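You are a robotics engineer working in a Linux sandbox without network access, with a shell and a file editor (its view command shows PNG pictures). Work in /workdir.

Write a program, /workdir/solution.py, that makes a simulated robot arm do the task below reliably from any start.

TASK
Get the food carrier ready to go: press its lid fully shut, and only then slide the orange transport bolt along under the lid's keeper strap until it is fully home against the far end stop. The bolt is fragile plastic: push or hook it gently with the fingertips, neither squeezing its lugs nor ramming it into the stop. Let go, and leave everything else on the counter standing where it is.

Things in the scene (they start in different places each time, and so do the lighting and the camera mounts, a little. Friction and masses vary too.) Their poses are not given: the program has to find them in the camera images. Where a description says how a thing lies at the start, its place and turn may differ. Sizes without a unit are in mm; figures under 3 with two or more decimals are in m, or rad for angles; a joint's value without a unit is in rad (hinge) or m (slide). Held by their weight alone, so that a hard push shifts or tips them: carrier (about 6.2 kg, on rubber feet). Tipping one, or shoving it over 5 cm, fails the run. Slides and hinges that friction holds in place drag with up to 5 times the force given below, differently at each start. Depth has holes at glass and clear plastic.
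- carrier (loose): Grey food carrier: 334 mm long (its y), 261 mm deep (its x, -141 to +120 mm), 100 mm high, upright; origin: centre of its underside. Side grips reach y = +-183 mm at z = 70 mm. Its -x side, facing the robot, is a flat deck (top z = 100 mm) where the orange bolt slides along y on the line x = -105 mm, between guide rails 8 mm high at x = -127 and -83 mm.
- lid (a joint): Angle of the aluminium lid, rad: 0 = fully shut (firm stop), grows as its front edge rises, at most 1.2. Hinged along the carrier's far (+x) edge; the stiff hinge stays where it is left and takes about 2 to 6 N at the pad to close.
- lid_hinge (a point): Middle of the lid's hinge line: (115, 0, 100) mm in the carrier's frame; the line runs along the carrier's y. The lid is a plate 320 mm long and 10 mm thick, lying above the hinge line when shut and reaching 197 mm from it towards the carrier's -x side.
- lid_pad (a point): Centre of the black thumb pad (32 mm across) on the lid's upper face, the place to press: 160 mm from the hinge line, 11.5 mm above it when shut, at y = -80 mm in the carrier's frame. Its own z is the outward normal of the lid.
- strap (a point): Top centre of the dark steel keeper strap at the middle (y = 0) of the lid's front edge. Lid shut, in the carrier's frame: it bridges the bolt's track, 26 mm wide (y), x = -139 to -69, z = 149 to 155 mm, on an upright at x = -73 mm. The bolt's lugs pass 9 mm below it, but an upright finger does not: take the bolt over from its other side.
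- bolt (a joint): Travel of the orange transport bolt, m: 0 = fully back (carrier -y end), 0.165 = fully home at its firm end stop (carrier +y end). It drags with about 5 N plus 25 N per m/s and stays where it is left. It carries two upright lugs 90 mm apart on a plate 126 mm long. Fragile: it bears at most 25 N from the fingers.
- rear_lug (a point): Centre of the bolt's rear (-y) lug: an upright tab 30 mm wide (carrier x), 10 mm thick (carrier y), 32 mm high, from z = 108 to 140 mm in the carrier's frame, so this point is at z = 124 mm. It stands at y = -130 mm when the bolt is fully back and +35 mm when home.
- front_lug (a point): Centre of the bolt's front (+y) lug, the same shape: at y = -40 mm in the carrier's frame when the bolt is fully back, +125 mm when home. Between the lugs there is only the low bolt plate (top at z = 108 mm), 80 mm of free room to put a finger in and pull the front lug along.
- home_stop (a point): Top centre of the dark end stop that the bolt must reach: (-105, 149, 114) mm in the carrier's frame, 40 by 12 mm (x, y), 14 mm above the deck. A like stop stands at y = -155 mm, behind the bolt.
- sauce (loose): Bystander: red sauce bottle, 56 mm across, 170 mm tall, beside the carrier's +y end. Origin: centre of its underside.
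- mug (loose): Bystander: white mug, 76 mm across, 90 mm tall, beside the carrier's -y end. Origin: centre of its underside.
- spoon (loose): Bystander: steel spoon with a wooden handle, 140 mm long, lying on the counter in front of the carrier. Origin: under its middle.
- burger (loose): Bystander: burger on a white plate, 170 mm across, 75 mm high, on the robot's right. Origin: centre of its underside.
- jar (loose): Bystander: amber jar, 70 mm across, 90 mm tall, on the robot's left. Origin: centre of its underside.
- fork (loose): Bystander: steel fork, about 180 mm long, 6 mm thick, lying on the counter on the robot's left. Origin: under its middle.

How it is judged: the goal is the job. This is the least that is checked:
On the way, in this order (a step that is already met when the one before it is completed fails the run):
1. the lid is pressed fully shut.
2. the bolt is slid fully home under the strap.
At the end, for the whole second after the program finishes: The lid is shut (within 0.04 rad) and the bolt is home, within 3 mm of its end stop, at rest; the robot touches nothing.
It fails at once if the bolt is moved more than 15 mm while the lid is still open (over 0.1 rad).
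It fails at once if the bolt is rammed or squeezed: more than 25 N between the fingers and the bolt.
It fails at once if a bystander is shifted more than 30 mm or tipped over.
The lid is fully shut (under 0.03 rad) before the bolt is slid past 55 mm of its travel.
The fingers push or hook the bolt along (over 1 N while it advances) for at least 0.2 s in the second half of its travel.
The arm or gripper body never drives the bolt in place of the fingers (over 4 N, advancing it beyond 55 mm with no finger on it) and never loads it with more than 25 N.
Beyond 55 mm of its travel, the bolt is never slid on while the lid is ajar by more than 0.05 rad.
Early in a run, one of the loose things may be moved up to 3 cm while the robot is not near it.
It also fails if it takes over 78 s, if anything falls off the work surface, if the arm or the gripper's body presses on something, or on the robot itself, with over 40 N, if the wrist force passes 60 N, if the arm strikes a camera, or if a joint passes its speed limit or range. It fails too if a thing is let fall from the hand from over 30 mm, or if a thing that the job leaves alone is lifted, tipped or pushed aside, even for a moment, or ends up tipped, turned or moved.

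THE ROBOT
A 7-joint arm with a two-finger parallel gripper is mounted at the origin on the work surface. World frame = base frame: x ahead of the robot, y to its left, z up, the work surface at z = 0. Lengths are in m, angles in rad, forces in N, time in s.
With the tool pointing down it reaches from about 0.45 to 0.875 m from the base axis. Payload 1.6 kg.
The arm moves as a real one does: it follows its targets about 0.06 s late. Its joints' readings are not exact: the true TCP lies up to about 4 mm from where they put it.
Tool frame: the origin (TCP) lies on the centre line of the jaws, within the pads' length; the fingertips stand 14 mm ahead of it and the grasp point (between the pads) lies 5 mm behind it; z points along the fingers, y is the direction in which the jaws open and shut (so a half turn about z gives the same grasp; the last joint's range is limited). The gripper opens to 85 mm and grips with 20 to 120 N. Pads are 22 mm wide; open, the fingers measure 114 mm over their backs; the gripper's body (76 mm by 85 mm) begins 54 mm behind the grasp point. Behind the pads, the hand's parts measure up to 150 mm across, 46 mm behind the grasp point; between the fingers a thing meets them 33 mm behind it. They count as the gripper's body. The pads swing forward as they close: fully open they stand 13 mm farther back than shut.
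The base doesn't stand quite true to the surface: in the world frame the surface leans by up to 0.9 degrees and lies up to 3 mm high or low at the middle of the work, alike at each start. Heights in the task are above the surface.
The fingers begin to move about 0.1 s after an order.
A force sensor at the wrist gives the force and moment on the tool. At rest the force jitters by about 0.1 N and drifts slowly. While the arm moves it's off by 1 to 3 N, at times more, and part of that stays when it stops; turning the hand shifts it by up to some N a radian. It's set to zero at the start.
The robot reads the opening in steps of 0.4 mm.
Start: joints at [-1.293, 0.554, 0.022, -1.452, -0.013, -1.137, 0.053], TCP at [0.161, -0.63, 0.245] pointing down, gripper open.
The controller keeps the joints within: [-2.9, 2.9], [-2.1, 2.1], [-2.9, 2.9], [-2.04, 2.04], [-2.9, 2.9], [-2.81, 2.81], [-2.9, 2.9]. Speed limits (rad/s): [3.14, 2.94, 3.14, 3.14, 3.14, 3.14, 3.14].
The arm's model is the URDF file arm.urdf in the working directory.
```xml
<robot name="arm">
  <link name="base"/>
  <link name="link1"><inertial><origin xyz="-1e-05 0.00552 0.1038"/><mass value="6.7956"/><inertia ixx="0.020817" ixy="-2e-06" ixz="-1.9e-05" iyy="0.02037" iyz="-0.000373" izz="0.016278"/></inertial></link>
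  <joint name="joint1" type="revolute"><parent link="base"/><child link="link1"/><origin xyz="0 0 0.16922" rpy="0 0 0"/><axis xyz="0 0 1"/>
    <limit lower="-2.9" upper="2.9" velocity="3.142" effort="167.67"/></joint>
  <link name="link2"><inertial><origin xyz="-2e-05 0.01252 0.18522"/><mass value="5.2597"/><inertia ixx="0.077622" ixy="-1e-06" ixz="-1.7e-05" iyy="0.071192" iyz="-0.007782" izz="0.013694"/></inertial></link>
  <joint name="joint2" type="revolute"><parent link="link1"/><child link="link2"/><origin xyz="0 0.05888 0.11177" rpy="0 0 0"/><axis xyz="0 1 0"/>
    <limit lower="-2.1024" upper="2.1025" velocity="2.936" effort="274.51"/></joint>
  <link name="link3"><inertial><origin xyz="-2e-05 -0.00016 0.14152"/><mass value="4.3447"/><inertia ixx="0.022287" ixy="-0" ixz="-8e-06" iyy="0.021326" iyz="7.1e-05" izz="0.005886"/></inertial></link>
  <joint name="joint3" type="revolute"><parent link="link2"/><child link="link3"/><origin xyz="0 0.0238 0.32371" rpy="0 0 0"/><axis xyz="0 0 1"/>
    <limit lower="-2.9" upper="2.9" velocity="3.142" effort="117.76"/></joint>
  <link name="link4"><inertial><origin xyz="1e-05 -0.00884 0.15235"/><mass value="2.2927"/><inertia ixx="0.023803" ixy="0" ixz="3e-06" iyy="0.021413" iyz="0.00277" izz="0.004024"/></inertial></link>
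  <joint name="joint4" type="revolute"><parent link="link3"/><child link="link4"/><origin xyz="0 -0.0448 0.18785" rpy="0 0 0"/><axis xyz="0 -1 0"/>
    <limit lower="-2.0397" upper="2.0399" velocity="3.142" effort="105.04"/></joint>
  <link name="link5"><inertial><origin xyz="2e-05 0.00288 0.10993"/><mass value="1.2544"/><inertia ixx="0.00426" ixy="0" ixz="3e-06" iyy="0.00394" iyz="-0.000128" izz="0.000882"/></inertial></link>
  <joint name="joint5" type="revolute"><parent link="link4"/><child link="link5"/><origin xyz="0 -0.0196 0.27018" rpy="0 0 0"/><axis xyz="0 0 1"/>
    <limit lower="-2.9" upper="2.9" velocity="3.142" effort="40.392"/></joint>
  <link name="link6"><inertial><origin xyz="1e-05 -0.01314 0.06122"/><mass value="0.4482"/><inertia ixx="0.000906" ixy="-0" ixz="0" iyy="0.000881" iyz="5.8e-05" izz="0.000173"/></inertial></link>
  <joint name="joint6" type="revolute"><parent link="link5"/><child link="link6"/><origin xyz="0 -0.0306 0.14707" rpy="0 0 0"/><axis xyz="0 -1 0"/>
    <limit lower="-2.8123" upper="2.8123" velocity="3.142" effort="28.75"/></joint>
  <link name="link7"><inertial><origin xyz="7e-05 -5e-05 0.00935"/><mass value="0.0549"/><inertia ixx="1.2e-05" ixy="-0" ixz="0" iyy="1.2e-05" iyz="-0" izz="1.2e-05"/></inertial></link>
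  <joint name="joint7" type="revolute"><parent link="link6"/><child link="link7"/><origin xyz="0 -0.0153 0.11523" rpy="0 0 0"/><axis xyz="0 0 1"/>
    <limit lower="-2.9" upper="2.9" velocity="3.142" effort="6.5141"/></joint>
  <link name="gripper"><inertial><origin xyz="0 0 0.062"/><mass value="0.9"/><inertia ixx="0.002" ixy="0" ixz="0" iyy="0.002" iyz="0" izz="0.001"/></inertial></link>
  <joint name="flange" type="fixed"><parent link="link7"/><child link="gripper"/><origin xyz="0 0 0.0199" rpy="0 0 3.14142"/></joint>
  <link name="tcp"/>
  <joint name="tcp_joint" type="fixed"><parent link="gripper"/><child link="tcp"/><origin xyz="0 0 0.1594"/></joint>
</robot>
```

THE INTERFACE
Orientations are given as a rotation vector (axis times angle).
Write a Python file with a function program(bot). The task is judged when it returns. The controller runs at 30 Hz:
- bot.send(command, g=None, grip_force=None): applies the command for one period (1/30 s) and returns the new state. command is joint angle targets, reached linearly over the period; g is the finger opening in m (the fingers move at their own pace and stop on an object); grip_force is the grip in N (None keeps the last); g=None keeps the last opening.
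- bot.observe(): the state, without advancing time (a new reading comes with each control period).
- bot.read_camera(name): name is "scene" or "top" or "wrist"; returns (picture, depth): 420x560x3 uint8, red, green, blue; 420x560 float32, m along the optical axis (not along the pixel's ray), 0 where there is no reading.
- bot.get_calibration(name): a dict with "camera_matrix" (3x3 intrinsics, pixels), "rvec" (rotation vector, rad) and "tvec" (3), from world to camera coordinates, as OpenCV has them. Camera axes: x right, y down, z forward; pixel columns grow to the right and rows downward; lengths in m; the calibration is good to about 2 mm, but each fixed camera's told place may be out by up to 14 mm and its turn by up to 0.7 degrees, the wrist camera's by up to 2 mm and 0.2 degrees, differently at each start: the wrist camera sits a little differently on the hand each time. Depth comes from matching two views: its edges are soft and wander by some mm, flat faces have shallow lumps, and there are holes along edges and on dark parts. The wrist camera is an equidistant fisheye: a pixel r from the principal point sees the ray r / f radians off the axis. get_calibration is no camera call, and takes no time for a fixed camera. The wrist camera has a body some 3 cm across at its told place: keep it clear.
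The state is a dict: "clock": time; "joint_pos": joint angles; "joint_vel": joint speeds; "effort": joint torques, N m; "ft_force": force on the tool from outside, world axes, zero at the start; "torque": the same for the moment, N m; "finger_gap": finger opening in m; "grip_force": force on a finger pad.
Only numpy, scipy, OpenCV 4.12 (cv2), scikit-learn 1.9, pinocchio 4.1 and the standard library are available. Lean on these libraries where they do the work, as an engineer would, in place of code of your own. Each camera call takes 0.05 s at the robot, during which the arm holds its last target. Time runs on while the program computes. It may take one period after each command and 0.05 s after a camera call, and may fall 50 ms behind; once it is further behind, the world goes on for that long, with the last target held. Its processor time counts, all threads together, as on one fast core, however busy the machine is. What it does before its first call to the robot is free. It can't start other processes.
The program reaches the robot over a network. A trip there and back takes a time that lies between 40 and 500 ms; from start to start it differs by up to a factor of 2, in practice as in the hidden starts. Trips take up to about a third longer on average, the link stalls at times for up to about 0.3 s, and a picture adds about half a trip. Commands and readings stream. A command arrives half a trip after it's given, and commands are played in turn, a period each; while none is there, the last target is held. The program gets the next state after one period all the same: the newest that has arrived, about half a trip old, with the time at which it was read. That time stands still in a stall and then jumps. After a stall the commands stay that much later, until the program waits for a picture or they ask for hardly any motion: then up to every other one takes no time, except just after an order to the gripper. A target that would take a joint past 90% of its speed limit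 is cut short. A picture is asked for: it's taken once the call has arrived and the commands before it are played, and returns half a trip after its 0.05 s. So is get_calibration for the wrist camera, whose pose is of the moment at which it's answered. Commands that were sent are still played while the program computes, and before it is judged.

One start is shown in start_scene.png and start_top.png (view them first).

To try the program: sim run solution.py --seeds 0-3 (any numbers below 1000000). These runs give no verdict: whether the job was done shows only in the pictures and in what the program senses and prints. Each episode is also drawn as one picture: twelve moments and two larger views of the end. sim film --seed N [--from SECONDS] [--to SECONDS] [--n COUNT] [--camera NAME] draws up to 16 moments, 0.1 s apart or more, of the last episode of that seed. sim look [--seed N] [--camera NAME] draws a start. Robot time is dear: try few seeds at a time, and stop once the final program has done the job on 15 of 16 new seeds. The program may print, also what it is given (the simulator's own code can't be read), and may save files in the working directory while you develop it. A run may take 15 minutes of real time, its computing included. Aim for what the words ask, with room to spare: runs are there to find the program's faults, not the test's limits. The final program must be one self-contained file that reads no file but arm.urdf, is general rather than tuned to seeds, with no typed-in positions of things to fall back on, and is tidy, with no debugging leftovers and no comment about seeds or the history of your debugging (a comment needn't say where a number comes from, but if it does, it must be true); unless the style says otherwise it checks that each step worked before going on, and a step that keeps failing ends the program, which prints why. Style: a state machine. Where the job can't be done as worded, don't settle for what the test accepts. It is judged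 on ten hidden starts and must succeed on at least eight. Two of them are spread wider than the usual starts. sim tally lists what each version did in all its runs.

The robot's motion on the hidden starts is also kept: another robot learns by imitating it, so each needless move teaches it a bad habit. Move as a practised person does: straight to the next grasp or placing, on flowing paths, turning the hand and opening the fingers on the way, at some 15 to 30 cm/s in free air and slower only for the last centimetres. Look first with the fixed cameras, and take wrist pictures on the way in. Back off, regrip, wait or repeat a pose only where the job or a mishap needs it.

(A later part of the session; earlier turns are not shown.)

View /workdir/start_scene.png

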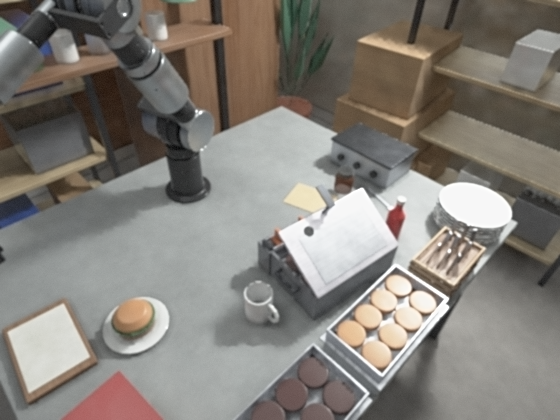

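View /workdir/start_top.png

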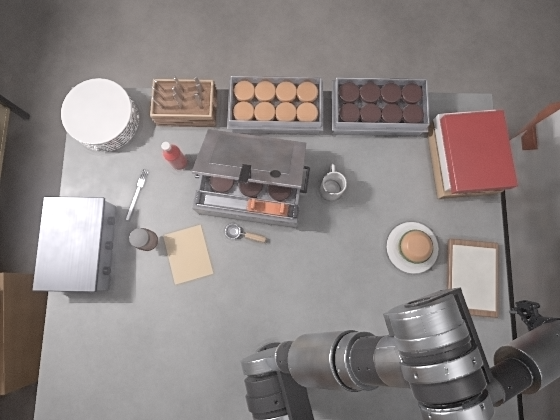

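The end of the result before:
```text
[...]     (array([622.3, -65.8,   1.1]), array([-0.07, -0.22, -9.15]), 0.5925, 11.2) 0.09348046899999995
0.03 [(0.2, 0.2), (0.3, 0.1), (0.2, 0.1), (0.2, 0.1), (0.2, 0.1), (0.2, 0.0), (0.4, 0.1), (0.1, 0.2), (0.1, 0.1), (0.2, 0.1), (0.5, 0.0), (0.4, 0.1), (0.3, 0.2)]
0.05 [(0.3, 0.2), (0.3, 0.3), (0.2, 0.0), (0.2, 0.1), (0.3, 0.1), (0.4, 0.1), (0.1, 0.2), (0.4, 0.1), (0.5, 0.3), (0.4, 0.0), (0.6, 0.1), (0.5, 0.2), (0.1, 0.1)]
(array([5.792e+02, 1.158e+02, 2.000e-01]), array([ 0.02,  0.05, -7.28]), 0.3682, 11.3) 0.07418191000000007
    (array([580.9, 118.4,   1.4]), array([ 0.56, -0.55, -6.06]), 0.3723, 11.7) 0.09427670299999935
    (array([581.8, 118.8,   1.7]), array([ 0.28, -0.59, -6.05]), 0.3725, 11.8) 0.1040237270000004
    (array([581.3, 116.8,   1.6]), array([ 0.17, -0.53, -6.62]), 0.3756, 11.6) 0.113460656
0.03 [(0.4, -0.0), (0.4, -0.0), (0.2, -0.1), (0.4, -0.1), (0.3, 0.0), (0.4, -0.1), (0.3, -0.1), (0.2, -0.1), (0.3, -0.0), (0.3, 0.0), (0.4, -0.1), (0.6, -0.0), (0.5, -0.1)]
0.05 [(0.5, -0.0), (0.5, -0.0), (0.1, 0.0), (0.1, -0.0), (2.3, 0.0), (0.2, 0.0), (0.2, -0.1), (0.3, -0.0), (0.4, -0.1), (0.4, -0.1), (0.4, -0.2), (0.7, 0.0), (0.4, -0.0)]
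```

```bash
cd /workdir; cat solution.py dbg.py > t2.py; sim run t2.py --seeds 4-5
cat > pl.py <<'E'
import pickle,glob,sys,numpy as np
for f in sorted(glob.glob('data/r_*'))[-int(sys.argv[1]):]:
    LOG,PICS,T=pickle.load(open(f,'rb'));print(f);R=T[:3,:3];o=T[:3,3]
    for i,(tag,t,c,m,F,g) in enumerate(LOG):
        if tag in('lid','push','pull') and i%5==0 or 'creep' in tag and i%3==0:
            print(tag,'%.2f'%t,((c-o)@R*1e3).round(1),((m-o)@R*1e3).round(2),(F@R).round(1))
E
python3 pl.py 2
```

```text
seed 4: ran (28.77 s, 0.19 s of it while the program computed)
  peaks (forces smoothed over 0.04 s; joint_speed as a share of its limit): {'wrist_N': 16.0, 'joint_speed': 0.26}
  printed:
    a 0.0 [ 6.132e+02 -6.470e+01 -1.000e-01] [ -0.03  -0.05 -10.22] 0.5987 9.9 [-1.29  0.55  0.02 -1.45 -0.01 -1.14  0.05]
    a 3.47 [623.3 -64.9   1. ] [ 0.33 -0.4  -8.88] 0.5939 11.2 [-0.2   0.58  0.02 -1.29 -0.01 -1.53 -1.57]
    b 10.23 [619.5 -64.8   0.7] [-0.01 -0.35 -9.29] -0.0003 11.2 [-0.31  0.55  0.02 -1.65 -0.05 -1.19 -1.68]
    c 15.72 [617.2 -67.2   1. ] [  0.11  -0.41 -10.61] -0.0001 102.9 [-0.    0.53  0.02 -1.67  0.04 -1.19 -1.41]
    d 27.27 [616.2 -66.9  -0.7] [ 1.000e-02 -2.700e-01 -1.039e+01] 0.0022 164.7 [ 0.08  0.54  0.02 -1.64  0.06 -1.2  -1.31]
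seed 5: ran (28.3 s, 0.11 s of it while the program computed)
  peaks (forces smoothed over 0.04 s; joint_speed as a share of its limit): {'wrist_N': 18.77, 'joint_speed': 0.22}
  printed:
    a 0.0 [5.792e+02 1.158e+02 2.000e-01] [ 0.02  0.05 -7.28] 0.3682 11.3 [-1.29  0.55  0.02 -1.45 -0.01 -1.14  0.05]
    a 3.68 [581.  118.4   0.6] [ 0.5  -0.41 -6.17] 0.3725 11.7 [ 0.08  0.48  0.02 -1.52  0.05 -1.38 -1.36]
    b 9.91 [573.8 119.2   0.8] [ 0.18 -0.52 -6.07] -0.0004 11.7 [-0.01  0.44  0.02 -1.84  0.02 -1.11 -1.46]
    c 15.26 [5.733e+02 1.196e+02 5.000e-01] [ 0.3  -0.35 -6.03] 0.0007 104.5 [ 0.32  0.49  0.02 -1.73  0.11 -1.15 -1.18]
    d 26.85 [573.7 116.7  -1.4] [ 0.05 -0.17 -7.05] 0.001 165.5 [ 0.4   0.52  0.02 -1.67  0.12 -1.17 -1.1 ]
seed 4 drawn, picture: /workdir/pics/film_12_4.png
seed 5 drawn, picture: /workdir/pics/film_12_5.png
2 run
data/r_1799214702124.pkl
lid 4.13 [-23.6 -81.2 256.3] [-23.98 -81.5  258.95] [ 0.1 -0.8 -0.1]
lid 4.31 [-21.  -81.2 238.7] [-21.61 -81.28 251.9 ] [-0.  -0.8  1.4]
lid 4.47 [-17.4 -81.1 214. ] [-19.13 -81.38 227.05] [ 0.1  0.4 -0.2]
lid 4.63 [-14.9 -81.  190.7] [-16.02 -81.36 202.56] [ 1.3 -0.5 -0.7]
lid 4.81 [-18.7 -80.9 175.6] [-16.09 -81.1  181.02] [ 0.1 -0.6 -0.9]
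lid 4.97 [-24.6 -80.9 163.7] [-21.64 -81.09 169.86] [-0.2 -0.4 -0.5]
lid 5.14 [-29.4 -80.8 151.3] [-26.36 -81.12 159.14] [ 1.5 -0.2  4.7]
lid 5.31 [-33.1 -80.7 138.5] [-31.04 -81.12 145.62] [ 1.8 -2.   3.8]
lid 5.47 [-35.8 -80.7 125.6] [-34.38 -81.13 132.56] [ 1.7 -2.5  3.5]
lid 5.64 [-36.9 -80.7 118.1] [-36.41 -81.13 120.9 ] [ 1.7 -3.4  3.3]
lidcreep 5.77 [-37.  -80.7 117.6] [-36.89 -81.12 117.06] [ 2.6 -4.   3.3]
lidcreep 5.88 [-37.  -80.7 117.6] [-36.95 -80.96 116.97] [ 2.1 -4.1  3.4]
lidcreep 5.97 [-37.  -80.7 117.5] [-36.97 -80.89 116.98] [ 2.3 -3.9  3.4]
lidcreep 6.07 [-37.  -80.7 117.2] [-36.98 -80.86 116.98] [ 2.2 -4.6  3.5]
lidcreep 6.17 [-37.  -80.7 116.9] [-37.01 -80.83 116.92] [ 2.4 -4.3  3.6]
lidcreep 6.28 [-37.  -80.7 116.6] [-37.02 -80.82 116.8 ] [ 2.3 -4.3  3.5]
lidcreep 6.38 [-37.  -80.7 116.3] [-37.02 -80.82 116.7 ] [ 2.1 -4.2  3.5]
lidcreep 6.47 [-37.  -80.7 116. ] [-37.06 -80.68 116.59] [ 1.8 -4.2  3.5]
lidcreep 6.58 [-37.  -80.7 115.7] [-37.05 -80.68 116.5 ] [ 1.7 -4.3  3.8]
lidcreep 6.67 [-37.  -80.7 115.4] [-37.04 -80.68 116.37] [ 1.5 -4.6  3.8]
lidcreep 6.78 [-37.  -80.7 115.1] [-37.08 -80.68 115.9 ] [ 1.  -4.5  3.7]
lidcreep 6.88 [-37.  -80.7 114.8] [-37.12 -80.69 115.32] [ 1.2 -4.1  3.7]
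lidcreep 6.97 [-37.  -80.7 114.5] [-37.15 -80.7  114.89] [ 0.8 -4.2  3.5]
lidcreep 7.07 [-37.  -80.7 114.2] [-37.17 -80.7  114.52] [ 0.6 -4.2  3.5]
lidcreep 7.17 [-37.  -80.7 113.9] [-37.19 -80.71 114.17] [ 0.5 -4.3  3.8]
lidcreep 7.28 [-37.  -80.6 113.6] [-37.2  -80.71 113.86] [ 0.3 -4.5  3.9]
lidcreep 7.38 [-37.  -80.6 113.3] [-37.21 -80.71 113.55] [ 0.3 -4.3  3.9]
lidcreep 7.47 [-37.  -80.6 113. ] [-37.22 -80.72 113.24] [-0.  -4.3  3.6]
lidcreep 7.58 [-37.  -80.6 112.7] [-37.22 -80.72 112.94] [-0.2 -4.   3.4]
lidcreep 7.67 [-37.  -80.6 112.4] [-37.23 -80.73 112.7 ] [-0.3 -4.5  5.7]
lidcreep 7.78 [-37.  -80.6 112.1] [-37.21 -80.74 112.63] [-0.7 -4.8  7.6]
lidcreep 7.88 [-37.  -80.6 111.8] [-37.2  -80.75 112.56] [-0.6 -5.   9.3]
lidcreep 7.97 [-37.  -80.6 111.5] [-37.19 -80.75 112.49] [-0.5 -4.9 11.1]
lidcreep 8.07 [-37.  -80.6 111.2] [-37.17 -80.76 112.41] [-0.8 -5.1 13.5]
lidcreep 8.18 [-37.  -80.6 111.1] [-37.16 -80.76 112.35] [-1.1 -5.4 15.3]
lidcreep 8.28 [-37.  -80.6 111.1] [-37.16 -80.77 112.33] [-1.1 -5.2 15.7]
lidcreep 8.38 [-37.  -80.6 111.1] [-37.15 -80.77 112.33] [-1.1 -5.5 15.4]
lidcreep 8.47 [-37.  -80.6 111.1] [-37.16 -80.77 112.33] [-1.1 -5.2 15.9]
lidcreep 8.57 [-37.  -80.6 111.1] [-37.16 -80.77 112.33] [-1.  -5.3 15.8]
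push 10.09 [ -97.9 -145.   174.2] [ -97.89 -145.34  174.46] [ 0.6 -0.5 -0.1]
push 10.27 [ -98.9 -144.9  167.1] [ -97.4  -145.3   172.83] [ 0.5 -0.8 -0.1]
push 10.43 [-101.1 -144.7  151.3] [ -99.48 -145.19  160.36] [-0.  -0.   0.1]
push 10.60 [-103.4 -144.4  135. ] [-102.46 -144.82  142.87] [ 0.1 -0.5 -0. ]
push 10.76 [-104.8 -143.   125.1] [-104.62 -144.33  128.61] [ 0.9 -0.3 -0.3]
push 10.93 [-104.9 -139.8  124.3] [-105.22 -142.18  123.63] [ 0.4 -0.9  0.3]
push 11.10 [-104.9 -136.4  124.3] [-105.61 -138.63  123.55] [ 0.6 -0.5 -0.2]
push 11.27 [-104.9 -133.1  124.2] [-105.31 -135.19  123.9 ] [ 0.  -4.6 -0.1]
push 11.43 [-104.9 -129.8  124.2] [-105.35 -134.41  124.06] [  0.3 -13.6  -3.3]
push 11.60 [-104.9 -126.4  124.2] [-105.3  -131.77  124.13] [  0.6 -12.9  -6.8]
push 11.77 [-104.9 -123.1  124.2] [-105.27 -128.56  124.2 ] [  1.  -13.5 -10.6]
push 11.93 [-104.9 -119.8  124.2] [-105.2  -125.23  124.14] [  1.1 -13.6  -9.4]
push 12.10 [-104.9 -116.4  124.2] [-105.17 -121.89  124.12] [  1.3 -13.2  -9.5]
push 12.27 [-104.9 -111.1  124.2] [-105.12 -118.2   124.09] [  1.5 -13.5  -9.4]
push 12.43 [-104.9 -103.   124.2] [-105.04 -111.65  124.05] [  1.4 -14.3 -10.3]
push 12.59 [-104.9  -94.6  124.2] [-104.93 -103.67  123.99] [  1.9 -14.4 -10.4]
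push 12.77 [-104.9  -86.3  124.2] [-104.83  -94.91  123.93] [  2.1 -14.2 -10.5]
push 12.93 [-104.9  -78.   124.1] [-104.72  -86.6   123.86] [  2.7 -14.6 -11.6]
push 13.10 [-104.9  -69.6  124.1] [-104.61  -78.29  123.8 ] [  2.4 -13.7 -12.1]
push 13.26 [-104.9  -61.3  124.1] [-104.51  -70.4   123.74] [  2.6 -14.  -12.6]
push 13.43 [-104.9  -53.   124.1] [-104.41  -61.68  123.69] [  3.5 -14.4 -12.1]
push 13.60 [-104.9  -44.7  124.1] [-104.32  -53.38  123.62] [  3.5 -13.8 -12.5]
push 13.77 [-104.9  -38.8  124.1] [-104.21  -45.38  123.56] [  3.9 -14.  -12.5]
pull 15.62 [-105.    40.1  177.2] [-105.29   40.68  177.47] [ 0.4 -0.4 -0.6]
pull 15.79 [-105.    39.8  167.7] [-104.21   40.66  175.88] [ 0.7 -0.8  0.4]
pull 15.96 [-105.    39.3  151.2] [-104.67   39.98  160.99] [ 0.  -0.9 -0.4]
pull 16.12 [-105.    38.9  134.8] [-105.19   39.16  142.81] [ 0.9 -1.2  0.6]
pull 16.29 [-105.    39.9  124.8] [-105.3    38.89  127.8 ] [ 1.  -0.8 -0.4]
pull 16.46 [-105.    43.1  124. ] [-105.41   39.96  123.07] [ 0.9 -0.8 -0.1]
pull 16.62 [-105.    46.4  124. ] [-104.84   44.21  123.96] [ 0.5 -0.7 -0. ]
pull 16.78 [-105.    49.7  124. ] [-104.75   47.73  124.3 ] [ 0.2 -1.1  0.2]
pull 16.96 [-105.    53.5  124. ] [-104.91   48.84  124.19] [  1.8 -11.1   2. ]
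pull 17.12 [-105.    59.3  124. ] [-104.9    50.52  124.19] [  1.5 -14.    1.8]
pull 17.29 [-105.   66.  124.] [-104.8    56.52  124.16] [  1.4 -14.    2.5]
pull 17.46 [-105.    72.6  124. ] [-104.72   63.24  124.11] [  1.2 -14.    1.8]
pull 17.62 [-105.    79.3  124. ] [-104.64   69.88  124.06] [  1.5 -14.2   1.5]
pull 17.79 [-105.   86.  124.] [-104.56   76.52  124.02] [  1.6 -13.6   0.9]
pull 17.95 [-105.    92.6  124. ] [-104.48   82.82  123.98] [  2.3 -14.3   0.8]
pull 18.12 [-105.    99.3  124. ] [-104.4    89.45  123.94] [  2.2 -14.    0.8]
pull 18.28 [-105.   104.2  124. ] [-104.32   95.95  123.89] [  2.  -13.6   0.4]
pull 18.46 [-105.  105.  124.] [-104.27   99.66  123.85] [  2.5 -12.8   1. ]
pullcreep 18.49 [-105.  105.  124.] [-104.27   99.78  123.85] [  2.4 -12.8   0.7]
pullcreep 18.59 [-105.  105.  124.] [-104.27   99.8   123.85] [  2.5 -12.8   0.5]
pullcreep 18.68 [-105.   105.1  124. ] [-104.28   99.79  123.85] [  2.2 -13.    0.6]
pullcreep 18.78 [-105.   105.2  124. ] [-104.27   99.8   123.85] [  2.4 -12.9   0.6]
pullcreep 18.89 [-105.   105.4  124. ] [-104.27   99.8   123.86] [  2.  -12.8   0.6]
pullcreep 18.99 [-105.   105.5  124. ] [-104.27   99.83  123.88] [  2.1 -13.4  -0.5]
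pullcreep 19.09 [-105.   105.6  124. ] [-104.27  100.04  123.87] [  2.2 -12.9   0.1]
pullcreep 19.18 [-105.   105.8  124. ] [-104.26  100.2   123.87] [  2.  -12.7   0.4]
pullcreep 19.29 [-105.   105.9  124. ] [-104.26  100.35  123.86] [  2.2 -13.1   0.1]
pullcreep 19.38 [-105.   106.1  124. ] [-104.26  100.48  123.86] [  2.1 -12.9   0.4]
pullcreep 19.49 [-105.   106.2  124. ] [-104.27  100.69  123.86] [  2.3 -13.    0.2]
pullcreep 19.59 [-105.   106.4  124. ] [-104.26  100.86  123.86] [  2.4 -12.9   0.6]
pullcreep 19.69 [-105.   106.5  124. ] [-104.26  101.02  123.86] [  2.4 -13.    0.3]
pullcreep 19.79 [-105.   106.7  124. ] [-104.25  101.15  123.86] [  2.5 -13.    0.5]
pullcreep 19.88 [-105.   106.8  124. ] [-104.25  101.28  123.86] [  2.7 -13.    0.2]
pullcreep 19.99 [-105.  107.  124.] [-104.25  101.42  123.86] [  2.5 -13.3   0.4]
pullcreep 20.09 [-105.   107.1  124. ] [-104.24  101.56  123.86] [  2.4 -13.3   0.2]
pullcreep 20.19 [-105.   107.3  124. ] [-104.25  101.7   123.86] [  2.3 -13.    0.4]
pullcreep 20.29 [-105.   107.4  124. ] [-104.25  101.84  123.85] [  2.1 -13.    0.2]
pullcreep 20.39 [-105.   107.6  124. ] [-104.25  102.01  123.85] [  2.6 -13.1   0.4]
pullcreep 20.49 [-105.   107.7  124. ] [-104.24  102.21  123.85] [  2.4 -13.1   0.3]
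pullcreep 20.59 [-105.   107.9  124. ] [-104.24  102.36  123.85] [  2.7 -13.    0.1]
pullcreep 20.69 [-105.  108.  124.] [-104.24  102.5   123.85] [  2.6 -13.5  -0.1]
pullcreep 20.78 [-105.   108.2  124. ] [-104.24  102.62  123.85] [  2.3 -13.2   0.1]
pullcreep 20.88 [-105.   108.3  124. ] [-104.24  102.76  123.85] [  2.5 -13.5   0.1]
pullcreep 20.99 [-105.   108.5  124. ] [-104.23  102.91  123.85] [  2.4 -13.3   0.5]
pullcreep 21.09 [-105.   108.6  124. ] [-104.23  103.05  123.85] [  2.4 -13.2   0.2]
pullcreep 21.18 [-105.   108.8  124. ] [-104.23  103.17  123.85] [  2.4 -13.2   0.5]
pullcreep 21.28 [-105.   108.9  124. ] [-104.23  103.31  123.84] [  2.6 -13.1   0.5]
pullcreep 21.39 [-105.   109.1  124. ] [-104.23  103.55  123.84] [  2.8 -13.    0.4]
pullcreep 21.49 [-105.   109.2  124. ] [-104.22  103.71  123.84] [  2.3 -13.1   0.4]
pullcreep 21.58 [-105.   109.4  124. ] [-104.22  103.83  123.84] [  2.5 -13.    0.2]
pullcreep 21.69 [-105.   109.5  124. ] [-104.22  103.98  123.84] [  2.7 -12.9   0.1]
pullcreep 21.78 [-105.   109.7  124. ] [-104.22  104.11  123.84] [  2.4 -12.9   0.3]
pullcreep 21.89 [-105.   109.8  124. ] [-104.22  104.25  123.84] [  2.5 -12.9   0.1]
pullcreep 21.99 [-105.  110.  124.] [-104.22  104.39  123.83] [  2.3 -13.    0.4]
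pullcreep 22.09 [-105.   110.1  124. ] [-104.22  104.52  123.83] [  2.8 -12.7  -0.2]
pullcreep 22.19 [-105.   110.3  124. ] [-104.21  104.66  123.84] [  2.4 -12.9  -0. ]
pullcreep 22.29 [-105.   110.4  124. ] [-104.21  104.89  123.84] [  2.4 -12.6  -0.2]
pullcreep 22.39 [-105.   110.6  124. ] [-104.21  105.05  123.83] [  2.5 -12.8   0.2]
pullcreep 22.48 [-105.   110.7  124. ] [-104.21  105.18  123.83] [  2.5 -12.8   0.1]
pullcreep 22.59 [-105.   110.9  124. ] [-104.2   105.32  123.83] [  2.3 -13.    0.2]
pullcreep 22.69 [-105.  111.  124.] [-104.21  105.46  123.83] [  2.3 -12.9  -0. ]
pullcreep 22.79 [-105.   111.2  124. ] [-104.2   105.6   123.83] [  2.4 -12.9   0. ]
pullcreep 22.89 [-105.   111.3  124. ] [-104.2   105.74  123.83] [  2.5 -12.6  -0. ]
pullcreep 22.99 [-105.   111.5  124. ] [-104.2   105.88  123.83] [  2.2 -12.8   0.1]
pullcreep 23.09 [-105.   111.6  124. ] [-104.19  106.01  123.83] [  2.3 -12.9  -0. ]
pullcreep 23.19 [-105.   111.8  124. ] [-104.2   106.21  123.83] [  2.5 -12.6  -0.1]
pullcreep 23.28 [-105.   111.9  124. ] [-104.2   106.38  123.82] [  2.3 -13.    0.4]
pullcreep 23.38 [-105.   112.1  124. ] [-104.19  106.53  123.82] [  2.4 -13.   -0. ]
pullcreep 23.49 [-105.   112.2  124. ] [-104.19  106.67  123.82] [  2.4 -13.1  -0.1]
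pullcreep 23.59 [-105.   112.4  124. ] [-104.18  106.81  123.82] [  2.2 -13.   -0.1]
pullcreep 23.69 [-105.   112.5  124. ] [-104.18  106.95  123.82] [  2.4 -13.   -0. ]
pullcreep 23.78 [-105.   112.7  124. ] [-104.18  107.07  123.82] [  2.3 -13.1  -0.2]
pullcreep 23.89 [-105.   112.8  124. ] [-104.18  107.22  123.82] [  2.1 -13.    0.2]
pullcreep 23.99 [-105.  113.  124.] [-104.18  107.36  123.82] [  2.5 -13.2  -0.1]
pullcreep 24.08 [-105.   113.1  124. ] [-104.17  107.49  123.82] [  2.2 -13.4  -0.2]
pullcreep 24.19 [-105.   113.3  124. ] [-104.17  107.73  123.82] [  2.4 -13.2  -0.1]
pullcreep 24.29 [-105.   113.4  124. ] [-104.18  107.89  123.81] [  2.4 -13.1  -0. ]
pullcreep 24.38 [-105.   113.6  124. ] [-104.17  108.01  123.82] [  2.2 -13.3  -0.3]
pullcreep 24.49 [-105.   113.7  124. ] [-104.17  108.16  123.81] [  2.1 -13.2  -0.1]
pullcreep 24.59 [-105.   113.9  124. ] [-104.16  108.3   123.82] [  2.2 -13.3  -0.4]
pullcreep 24.68 [-105.  114.  124.] [-104.16  108.41  123.81] [  2.4 -13.1  -0.4]
pullcreep 24.78 [-105.   114.2  124. ] [-104.16  108.56  123.81] [  2.2 -13.1  -0.3]
pullcreep 24.89 [-105.   114.3  124. ] [-104.16  108.71  123.81] [  2.5 -13.   -0. ]
pullcreep 24.99 [-105.   114.5  124. ] [-104.16  108.85  123.81] [  2.5 -13.2  -0.3]
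pullcreep 25.09 [-105.   114.6  124. ] [-104.16  109.06  123.81] [  2.8 -13.2  -0.4]
pullcreep 25.18 [-105.   114.8  124. ] [-104.16  109.21  123.8 ] [  2.7 -13.2  -0.1]
pullcreep 25.29 [-105.   114.9  124. ] [-104.17  109.3   123.8 ] [  2.6 -14.   -0.5]
pullcreep 25.39 [-105.  115.  124.] [-104.18  109.31  123.8 ] [  2.8 -14.3  -0.2]
pullcreep 25.48 [-105.  115.  124.] [-104.18  109.31  123.79] [  3.1 -14.7   0.1]
pullcreep 25.59 [-105.  115.  124.] [-104.18  109.31  123.79] [  2.8 -14.8  -0. ]
pullcreep 25.69 [-105.  115.  124.] [-104.18  109.31  123.8 ] [  3.1 -14.5  -0. ]
pullcreep 25.79 [-105.  115.  124.] [-104.17  109.31  123.79] [  3.2 -14.7   0.1]
data/r_1799214703896.pkl
lid 3.77 [-12.7 -77.6 288.6] [-12.87 -77.64 289.32] [ 1.1  0.8 -0.3]
lid 3.93 [ -9.6 -77.5 278.3] [-12.64 -77.72 288.2 ] [0.8 0.5 0.2]
lid 3.97 [ -2.8 -77.4 255.3] [-12.   -77.74 287.31] [0.5 0.2 0.1]
lid 4.27 [  4.2 -77.4 231.4] [ -8.03 -77.81 271.83] [0.  0.4 0.5]
lid 4.43 [  6.3 -77.4 211.8] [ -0.92 -77.44 251.25] [ 1.3 -0.2 -0. ]
lid 4.60 [ -1.2 -77.6 200.6] [  5.39 -77.32 224.84] [ 0.9  0.6 -0.9]
lid 4.77 [ -9.2 -77.8 190. ] [  4.94 -77.35 206.62] [ 1.5 -0.1  0.1]
lid 4.93 [-16.3 -78.  178.7] [ -2.65 -77.31 197.66] [3.4 0.8 3.4]
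lid 5.10 [-22.4 -78.1 166.9] [ -9.39 -77.36 188.55] [6.1 0.1 1.5]
lid 5.27 [-27.4 -78.2 154.6] [-16.48 -77.46 176.77] [ 6.6 -1.9  1.9]
lid 5.43 [-31.5 -78.3 141.9] [-22.14 -77.43 165.91] [ 5.3 -1.4  1.9]
lid 5.60 [-34.5 -78.3 128.9] [-27.   -77.6  153.75] [ 5.7 -1.3  2.6]
lid 5.77 [-36.1 -78.3 119.1] [-31.26 -77.73 140.63] [ 5.2 -0.4  3.6]
lid 5.93 [-36.3 -78.3 117.5] [-34.43 -77.92 126.63] [5.4 1.  3. ]
lidcreep 5.99 [-36.3 -78.3 117.5] [-35.42 -78.   122.38] [4.6 0.8 3.5]
lidcreep 6.10 [-36.3 -78.3 117.5] [-36.67 -78.18 117.58] [4.6 1.7 2.4]
lidcreep 6.20 [-36.3 -78.3 117.3] [-36.76 -78.23 116.94] [4.3 2.1 3.1]
lidcreep 6.30 [-36.3 -78.3 117. ] [-36.74 -78.25 116.93] [4.  2.1 3.2]
lidcreep 6.40 [-36.3 -78.3 116.7] [-36.68 -78.26 116.9 ] [3.3 2.2 3.6]
lidcreep 6.50 [-36.3 -78.3 116.4] [-36.68 -78.28 116.79] [2.9 2.7 3.3]
lidcreep 6.60 [-36.3 -78.3 116.1] [-36.66 -78.29 116.67] [2.6 3.  3.6]
lidcreep 6.70 [-36.3 -78.3 115.8] [-36.64 -78.3  116.57] [2.2 2.8 3.5]
lidcreep 6.80 [-36.3 -78.3 115.5] [-36.63 -78.31 116.33] [1.7 3.2 3.7]
lidcreep 6.90 [-36.3 -78.3 115.2] [-36.66 -78.32 115.84] [1.9 3.4 3.6]
lidcreep 6.99 [-36.3 -78.3 114.9] [-36.69 -78.33 115.39] [1.5 3.2 3.6]
lidcreep 7.10 [-36.3 -78.3 114.6] [-36.7  -78.33 114.97] [0.9 3.  3.8]
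lidcreep 7.20 [-36.3 -78.3 114.3] [-36.71 -78.33 114.65] [0.8 3.2 3.8]
lidcreep 7.30 [-36.3 -78.3 114. ] [-36.71 -78.33 114.34] [0.8 3.3 3.8]
lidcreep 7.40 [-36.3 -78.3 113.7] [-36.72 -78.34 114.04] [0.3 3.4 3.9]
lidcreep 7.50 [-36.3 -78.3 113.4] [-36.72 -78.34 113.73] [-0.4  3.4  3.7]
lidcreep 7.60 [-36.3 -78.3 113.1] [-36.72 -78.34 113.42] [-0.5  3.4  3.7]
lidcreep 7.70 [-36.3 -78.3 112.8] [-36.72 -78.32 113.11] [-0.8  2.9  3.6]
lidcreep 7.80 [-36.3 -78.3 112.5] [-36.73 -78.32 112.81] [-1.1  3.1  3.7]
lidcreep 7.90 [-36.3 -78.3 112.2] [-36.73 -78.32 112.51] [-1.3  3.2  3.5]
lidcreep 7.99 [-36.3 -78.3 111.9] [-36.73 -78.31 112.34] [-1.8  3.3  5.9]
lidcreep 8.10 [-36.3 -78.3 111.6] [-36.71 -78.32 112.28] [-2.   3.3  7.3]
lidcreep 8.19 [-36.3 -78.3 111.3] [-36.69 -78.31 112.22] [-2.2  3.6  8.9]
lidcreep 8.30 [-36.3 -78.3 111. ] [-36.69 -78.31 112.15] [-2.3  3.9 10.8]
lidcreep 8.40 [-36.3 -78.3 110.7] [-36.67 -78.31 112.08] [-2.6  4.  12.4]
lidcreep 8.49 [-36.3 -78.3 110.6] [-36.67 -78.32 112.03] [-2.7  4.1 14.3]
lidcreep 8.60 [-36.3 -78.3 110.6] [-36.66 -78.32 112.  ] [-2.7  3.8 15. ]
lidcreep 8.70 [-36.3 -78.3 110.6] [-36.66 -78.32 111.99] [-2.7  4.1 14.9]
lidcreep 8.80 [-36.3 -78.3 110.6] [-36.66 -78.31 111.99] [-2.6  4.1 15.1]
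lidcreep 8.89 [-36.3 -78.3 110.6] [-36.66 -78.32 112.  ] [-3.1  3.8 15.1]
push 10.43 [ -94.9 -145.1  174.3] [ -94.97 -145.66  174.68] [ 0.8  0.7 -0.3]
push 10.60 [ -95.4 -145.   169.5] [ -94.8  -145.67  174.08] [1.  0.4 0.1]
push 10.77 [ -96.8 -144.7  154.4] [ -95.13 -145.14  166.73] [1.1 0.  0.1]
push 10.93 [ -98.4 -144.4  137.9] [ -97.37 -144.58  149.5 ] [ 1.1  0.9 -0.2]
push 11.10 [ -99.5 -143.2  125.8] [ -99.   -144.11  132.93] [ 0.4  0.9 -0.3]
push 11.27 [ -99.7 -140.2  124.1] [-100.08 -142.7   123.84] [ 0.9  0.5 -0.3]
push 11.43 [ -99.8 -136.9  124.1] [ -99.81 -139.77  123.4 ] [ 0.7  0.5 -0.3]
push 11.59 [ -99.9 -133.5  124.1] [ -99.77 -136.34  123.87] [ 0.6  0.4 -0.1]
push 11.77 [-100.  -130.2  124.1] [ -99.82 -134.08  124.12] [ 1.5 -5.7 -2.1]
push 11.93 [-100.  -126.9  124.1] [ -99.87 -133.67  124.22] [  1.9 -12.1  -2.7]
push 12.10 [-100.1 -123.5  124.1] [ -99.91 -130.95  124.22] [  2.3 -12.3  -3.6]
push 12.27 [-100.2 -120.2  124. ] [ -99.94 -127.93  124.22] [  2.3 -11.9  -4. ]
push 12.43 [-100.3 -116.9  124. ] [ -99.99 -124.59  124.21] [  2.1 -12.4  -3.9]
push 12.59 [-100.4 -112.2  124. ] [-100.04 -121.38  124.19] [  2.4 -11.9  -3.9]
push 12.77 [-100.6 -104.3  124. ] [-100.12 -116.05  124.15] [  2.6 -12.7  -3.9]
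push 12.93 [-100.8  -96.   124. ] [-100.23 -107.93  124.12] [  2.4 -13.2  -4.1]
push 13.10 [-101.   -87.7  124. ] [-100.35  -99.52  124.07] [  2.8 -12.6  -4.7]
push 13.26 [-101.1  -79.4  124. ] [-100.47  -91.59  124.03] [  3.1 -12.4  -4.8]
push 13.43 [-101.3  -71.   124. ] [-100.58  -83.25  123.98] [  3.4 -12.3  -5. ]
push 13.60 [-101.5  -62.7  123.9] [-100.71  -74.5   123.94] [  3.2 -12.8  -5.1]
push 13.77 [-101.7  -54.4  123.9] [-100.83  -66.17  123.89] [  3.1 -13.2  -5.6]
push 13.93 [-101.9  -46.   123.9] [-100.96  -57.84  123.85] [  3.6 -12.8  -5.4]
push 14.10 [-102.1  -39.   123.9] [-101.07  -49.53  123.8 ] [  4.  -12.3  -5.7]
push 14.27 [-102.1  -37.3  123.9] [-101.18  -43.13  123.76] [  4.6 -11.6  -5.4]
pull 15.94 [-103.9   40.7  177.7] [-104.02   41.64  177.58] [0.7 0.1 0.2]
pull 16.11 [-104.    40.4  172.9] [-103.95   41.19  177.58] [ 0.7  0.4 -0.2]
pull 16.27 [-104.3   39.3  157.8] [-102.95   40.89  175.45] [0.8 0.4 0.4]
pull 16.44 [-104.6   38.1  141.2] [-103.9    39.71  160.39] [0.8 0.5 0.1]
pull 16.61 [-104.9   37.7  127.2] [-104.75   38.32  142.63] [ 1.8 -0.6 -0.3]
pull 16.77 [-105.    40.1  124. ] [-105.23   37.53  127.75] [ 0.6  0.3 -0.3]
pull 16.94 [-105.    43.5  124. ] [-105.27   38.48  123.22] [0.6 0.4 0.3]
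pull 17.11 [-105.    46.8  124. ] [-105.63   42.27  123.31] [ 0.5  0.2 -0.1]
pull 17.27 [-105.    50.2  124. ] [-104.92   46.32  123.85] [ 0.8 -0.1  0. ]
pull 17.44 [-105.    55.1  124. ] [-104.86   48.19  124.19] [ 1.8 -7.1 -4.6]
pull 17.61 [-105.    61.7  124. ] [-104.9    49.67  124.21] [  2.2 -12.5  -4.7]
pull 17.77 [-105.    68.3  124. ] [-104.97   55.31  124.19] [  2.2 -12.6  -4.7]
pull 17.94 [-105.   75.  124.] [-105.06   62.01  124.16] [  1.2 -12.4  -5.2]
pull 18.11 [-105.    81.7  124. ] [-105.16   68.65  124.13] [  1.7 -12.4  -4.7]
pull 18.27 [-105.    88.3  124. ] [-105.26   75.28  124.1 ] [  0.7 -12.7  -5.4]
pull 18.44 [-105.   95.  124.] [-105.34   81.92  124.07] [  0.7 -12.9  -4.7]
pull 18.60 [-105.   101.5  124. ] [-105.44   88.21  124.03] [  0.2 -12.6  -5.1]
pull 18.77 [-105.   104.8  124. ] [-105.53   94.8   124.01] [  0.2 -12.4  -4.7]
pullcreep 18.94 [-105.  105.  124.] [-105.59   99.42  123.97] [  0.2 -12.2  -4.2]
pullcreep 19.04 [-105.  105.  124.] [-105.6    99.86  123.97] [  0.2 -11.6  -4.3]
pullcreep 19.14 [-105.   105.1  124. ] [-105.6    99.86  123.97] [  0.3 -11.7  -4.5]
pullcreep 19.24 [-105.   105.3  124. ] [-105.6    99.87  123.97] [  0.3 -11.7  -4.6]
pullcreep 19.34 [-105.   105.4  124. ] [-105.61   99.87  123.97] [  0.1 -11.8  -4.5]
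pullcreep 19.43 [-105.   105.6  124. ] [-105.6    99.86  123.97] [  0.5 -11.7  -4.5]
pullcreep 19.54 [-105.   105.7  124. ] [-105.61  100.06  124.  ] [  0.1 -11.7  -5.6]
pullcreep 19.63 [-105.   105.9  124. ] [-105.6   100.21  123.98] [  0.2 -11.9  -4.7]
pullcreep 19.74 [-105.  106.  124.] [-105.61  100.36  123.98] [  0.  -11.7  -4.8]
pullcreep 19.84 [-105.   106.2  124. ] [-105.62  100.6   123.97] [  0.  -11.6  -4.9]
pullcreep 19.94 [-105.   106.3  124. ] [-105.61  100.75  123.97] [ -0.1 -11.5  -4.6]
pullcreep 20.04 [-105.   106.5  124. ] [-105.62  100.89  123.98] [  0.2 -11.6  -5. ]
pullcreep 20.14 [-105.   106.6  124. ] [-105.62  101.04  123.97] [  0.1 -11.3  -4.7]
pullcreep 20.24 [-105.   106.8  124. ] [-105.62  101.19  123.97] [ -0.2 -11.6  -5.2]
pullcreep 20.34 [-105.   106.9  124. ] [-105.62  101.34  123.97] [ -0.1 -11.7  -4.8]
pullcreep 20.44 [-105.   107.1  124. ] [-105.62  101.49  123.97] [ -0.  -11.3  -4.8]
pullcreep 20.54 [-105.   107.2  124. ] [-105.63  101.64  123.97] [ -0.1 -11.8  -4.8]
pullcreep 20.64 [-105.   107.4  124. ] [-105.63  101.79  123.97] [  0.1 -11.5  -4.8]
pullcreep 20.74 [-105.   107.5  124. ] [-105.63  101.94  123.97] [ -0.2 -11.7  -4.8]
pullcreep 20.84 [-105.   107.7  124. ] [-105.64  102.08  123.97] [  0.1 -11.7  -4.8]
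pullcreep 20.94 [-105.   107.8  124. ] [-105.64  102.23  123.97] [ -0.1 -11.8  -4.9]
pullcreep 21.04 [-105.  108.  124.] [-105.64  102.38  123.97] [ -0.4 -11.6  -4.7]
pullcreep 21.14 [-105.   108.1  124. ] [-105.64  102.53  123.97] [ -0.2 -11.7  -4.7]
pullcreep 21.24 [-105.   108.3  124. ] [-105.64  102.67  123.97] [ -0.2 -11.6  -4.6]
pullcreep 21.34 [-105.   108.4  124. ] [-105.64  102.83  123.97] [ -0.2 -11.6  -4.9]
pullcreep 21.44 [-105.   108.6  124. ] [-105.65  102.98  123.96] [ -0.2 -11.8  -4.7]
pullcreep 21.54 [-105.   108.7  124. ] [-105.65  103.13  123.97] [ -0.2 -11.7  -4.9]
pullcreep 21.64 [-105.   108.9  124. ] [-105.65  103.28  123.96] [ -0.3 -11.7  -5. ]
pullcreep 21.74 [-105.  109.  124.] [-105.66  103.43  123.96] [ -0.3 -11.4  -4.6]
pullcreep 21.84 [-105.   109.2  124. ] [-105.66  103.58  123.96] [ -0.3 -11.5  -4.6]
pullcreep 21.94 [-105.   109.3  124. ] [-105.66  103.72  123.96] [ -0.2 -11.7  -4.5]
pullcreep 22.04 [-105.   109.5  124. ] [-105.66  103.88  123.96] [ -0.  -11.4  -4.7]
pullcreep 22.14 [-105.   109.6  124. ] [-105.66  104.02  123.96] [  0.  -11.5  -4.7]
pullcreep 22.24 [-105.   109.8  124. ] [-105.67  104.17  123.96] [ -0.  -11.4  -4.8]
pullcreep 22.34 [-105.   109.9  124. ] [-105.67  104.33  123.96] [  0.1 -11.6  -4.9]
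pullcreep 22.44 [-105.   110.1  124. ] [-105.67  104.47  123.96] [ -0.2 -11.4  -4.8]
pullcreep 22.54 [-105.   110.2  124. ] [-105.67  104.62  123.96] [ -0.1 -11.3  -4.8]
pullcreep 22.63 [-105.   110.4  124. ] [-105.67  104.76  123.96] [ -0.3 -11.7  -4.6]
pullcreep 22.74 [-105.   110.5  124. ] [-105.68  104.92  123.96] [ -0.1 -11.6  -4.7]
pullcreep 22.84 [-105.   110.7  124. ] [-105.68  105.07  123.96] [ -0.1 -11.5  -4.8]
pullcreep 22.94 [-105.   110.8  124. ] [-105.68  105.22  123.96] [  0.1 -11.8  -5. ]
pullcreep 23.04 [-105.  111.  124.] [-105.69  105.37  123.95] [ -0.1 -11.5  -4.7]
pullcreep 23.14 [-105.   111.1  124. ] [-105.69  105.51  123.95] [ -0.2 -11.7  -4.8]
pullcreep 23.23 [-105.   111.3  124. ] [-105.69  105.65  123.95] [ -0.1 -11.6  -4.7]
pullcreep 23.34 [-105.   111.4  124. ] [-105.69  105.81  123.95] [ -0.2 -11.8  -4.8]
pullcreep 23.44 [-105.   111.6  124. ] [-105.69  105.96  123.95] [ -0.2 -11.8  -4.8]
pullcreep 23.53 [-105.   111.7  124. ] [-105.7   106.1   123.95] [ -0.5 -11.7  -4.7]
pullcreep 23.64 [-105.   111.9  124. ] [-105.69  106.26  123.95] [ -0.1 -11.8  -4.9]
pullcreep 23.74 [-105.  112.  124.] [-105.7   106.41  123.95] [ -0.4 -11.9  -5. ]
pullcreep 23.84 [-105.   112.2  124. ] [-105.7   106.56  123.95] [ -0.3 -11.7  -4.9]
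pullcreep 23.94 [-105.   112.3  124. ] [-105.7   106.71  123.95] [ -0.4 -11.7  -4.6]
pullcreep 24.04 [-105.   112.5  124. ] [-105.7   106.85  123.95] [ -0.1 -11.5  -4.6]
pullcreep 24.14 [-105.   112.6  124. ] [-105.71  107.    123.95] [ -0.3 -11.8  -4.8]
pullcreep 24.24 [-105.   112.8  124. ] [-105.71  107.15  123.95] [ -0.5 -11.7  -4.9]
pullcreep 24.34 [-105.   112.9  124. ] [-105.71  107.3   123.95] [ -0.3 -12.   -4.7]
pullcreep 24.44 [-105.   113.1  124. ] [-105.71  107.45  123.95] [ -0.5 -11.8  -4.8]
pullcreep 24.54 [-105.   113.2  124. ] [-105.72  107.61  123.94] [ -0.6 -11.7  -4.7]
pullcreep 24.64 [-105.   113.4  124. ] [-105.72  107.75  123.95] [ -0.4 -11.6  -4.8]
pullcreep 24.74 [-105.   113.5  124. ] [-105.72  107.9   123.94] [ -0.4 -11.7  -5.1]
pullcreep 24.84 [-105.   113.7  124. ] [-105.72  108.05  123.94] [ -0.2 -11.7  -4.9]
pullcreep 24.94 [-105.   113.8  124. ] [-105.72  108.2   123.94] [ -0.3 -11.8  -5. ]
pullcreep 25.04 [-105.  114.  124.] [-105.72  108.35  123.94] [ -0.4 -11.8  -4.8]
pullcreep 25.14 [-105.   114.1  124. ] [-105.73  108.5   123.94] [ -0.5 -11.6  -4.9]
pullcreep 25.24 [-105.   114.3  124. ] [-105.73  108.64  123.94] [ -0.4 -11.8  -4.8]
pullcreep 25.34 [-105.   114.4  124. ] [-105.73  108.8   123.94] [ -0.5 -11.8  -5.1]
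pullcreep 25.44 [-105.   114.6  124. ] [-105.73  108.95  123.94] [ -0.3 -11.9  -5. ]
pullcreep 25.54 [-105.   114.7  124. ] [-105.73  109.09  123.93] [ -0.3 -11.9  -4.9]
pullcreep 25.64 [-105.   114.9  124. ] [-105.74  109.25  123.94] [ -0.2 -11.6  -5.1]
pullcreep 25.73 [-105.  115.  124.] [-105.74  109.39  123.94] [ -0.5 -11.7  -4.9]
pullcreep 25.84 [-105.  115.  124.] [-105.74  109.54  123.93] [ -0.3 -11.9  -5.1]
pullcreep 25.94 [-105.  115.  124.] [-105.74  109.62  123.93] [  0.  -11.5  -4.5]
pullcreep 25.98 [-105.  115.  124.] [-105.74  109.61  123.94] [ -0.3 -11.7  -4.7]
pullcreep 26.14 [-105.  115.  124.] [-105.74  109.61  123.94] [ -0.2 -11.4  -4.9]
pullcreep 26.24 [-105.  115.  124.] [-105.74  109.61  123.93] [ -0.1 -11.5  -4.7]
```

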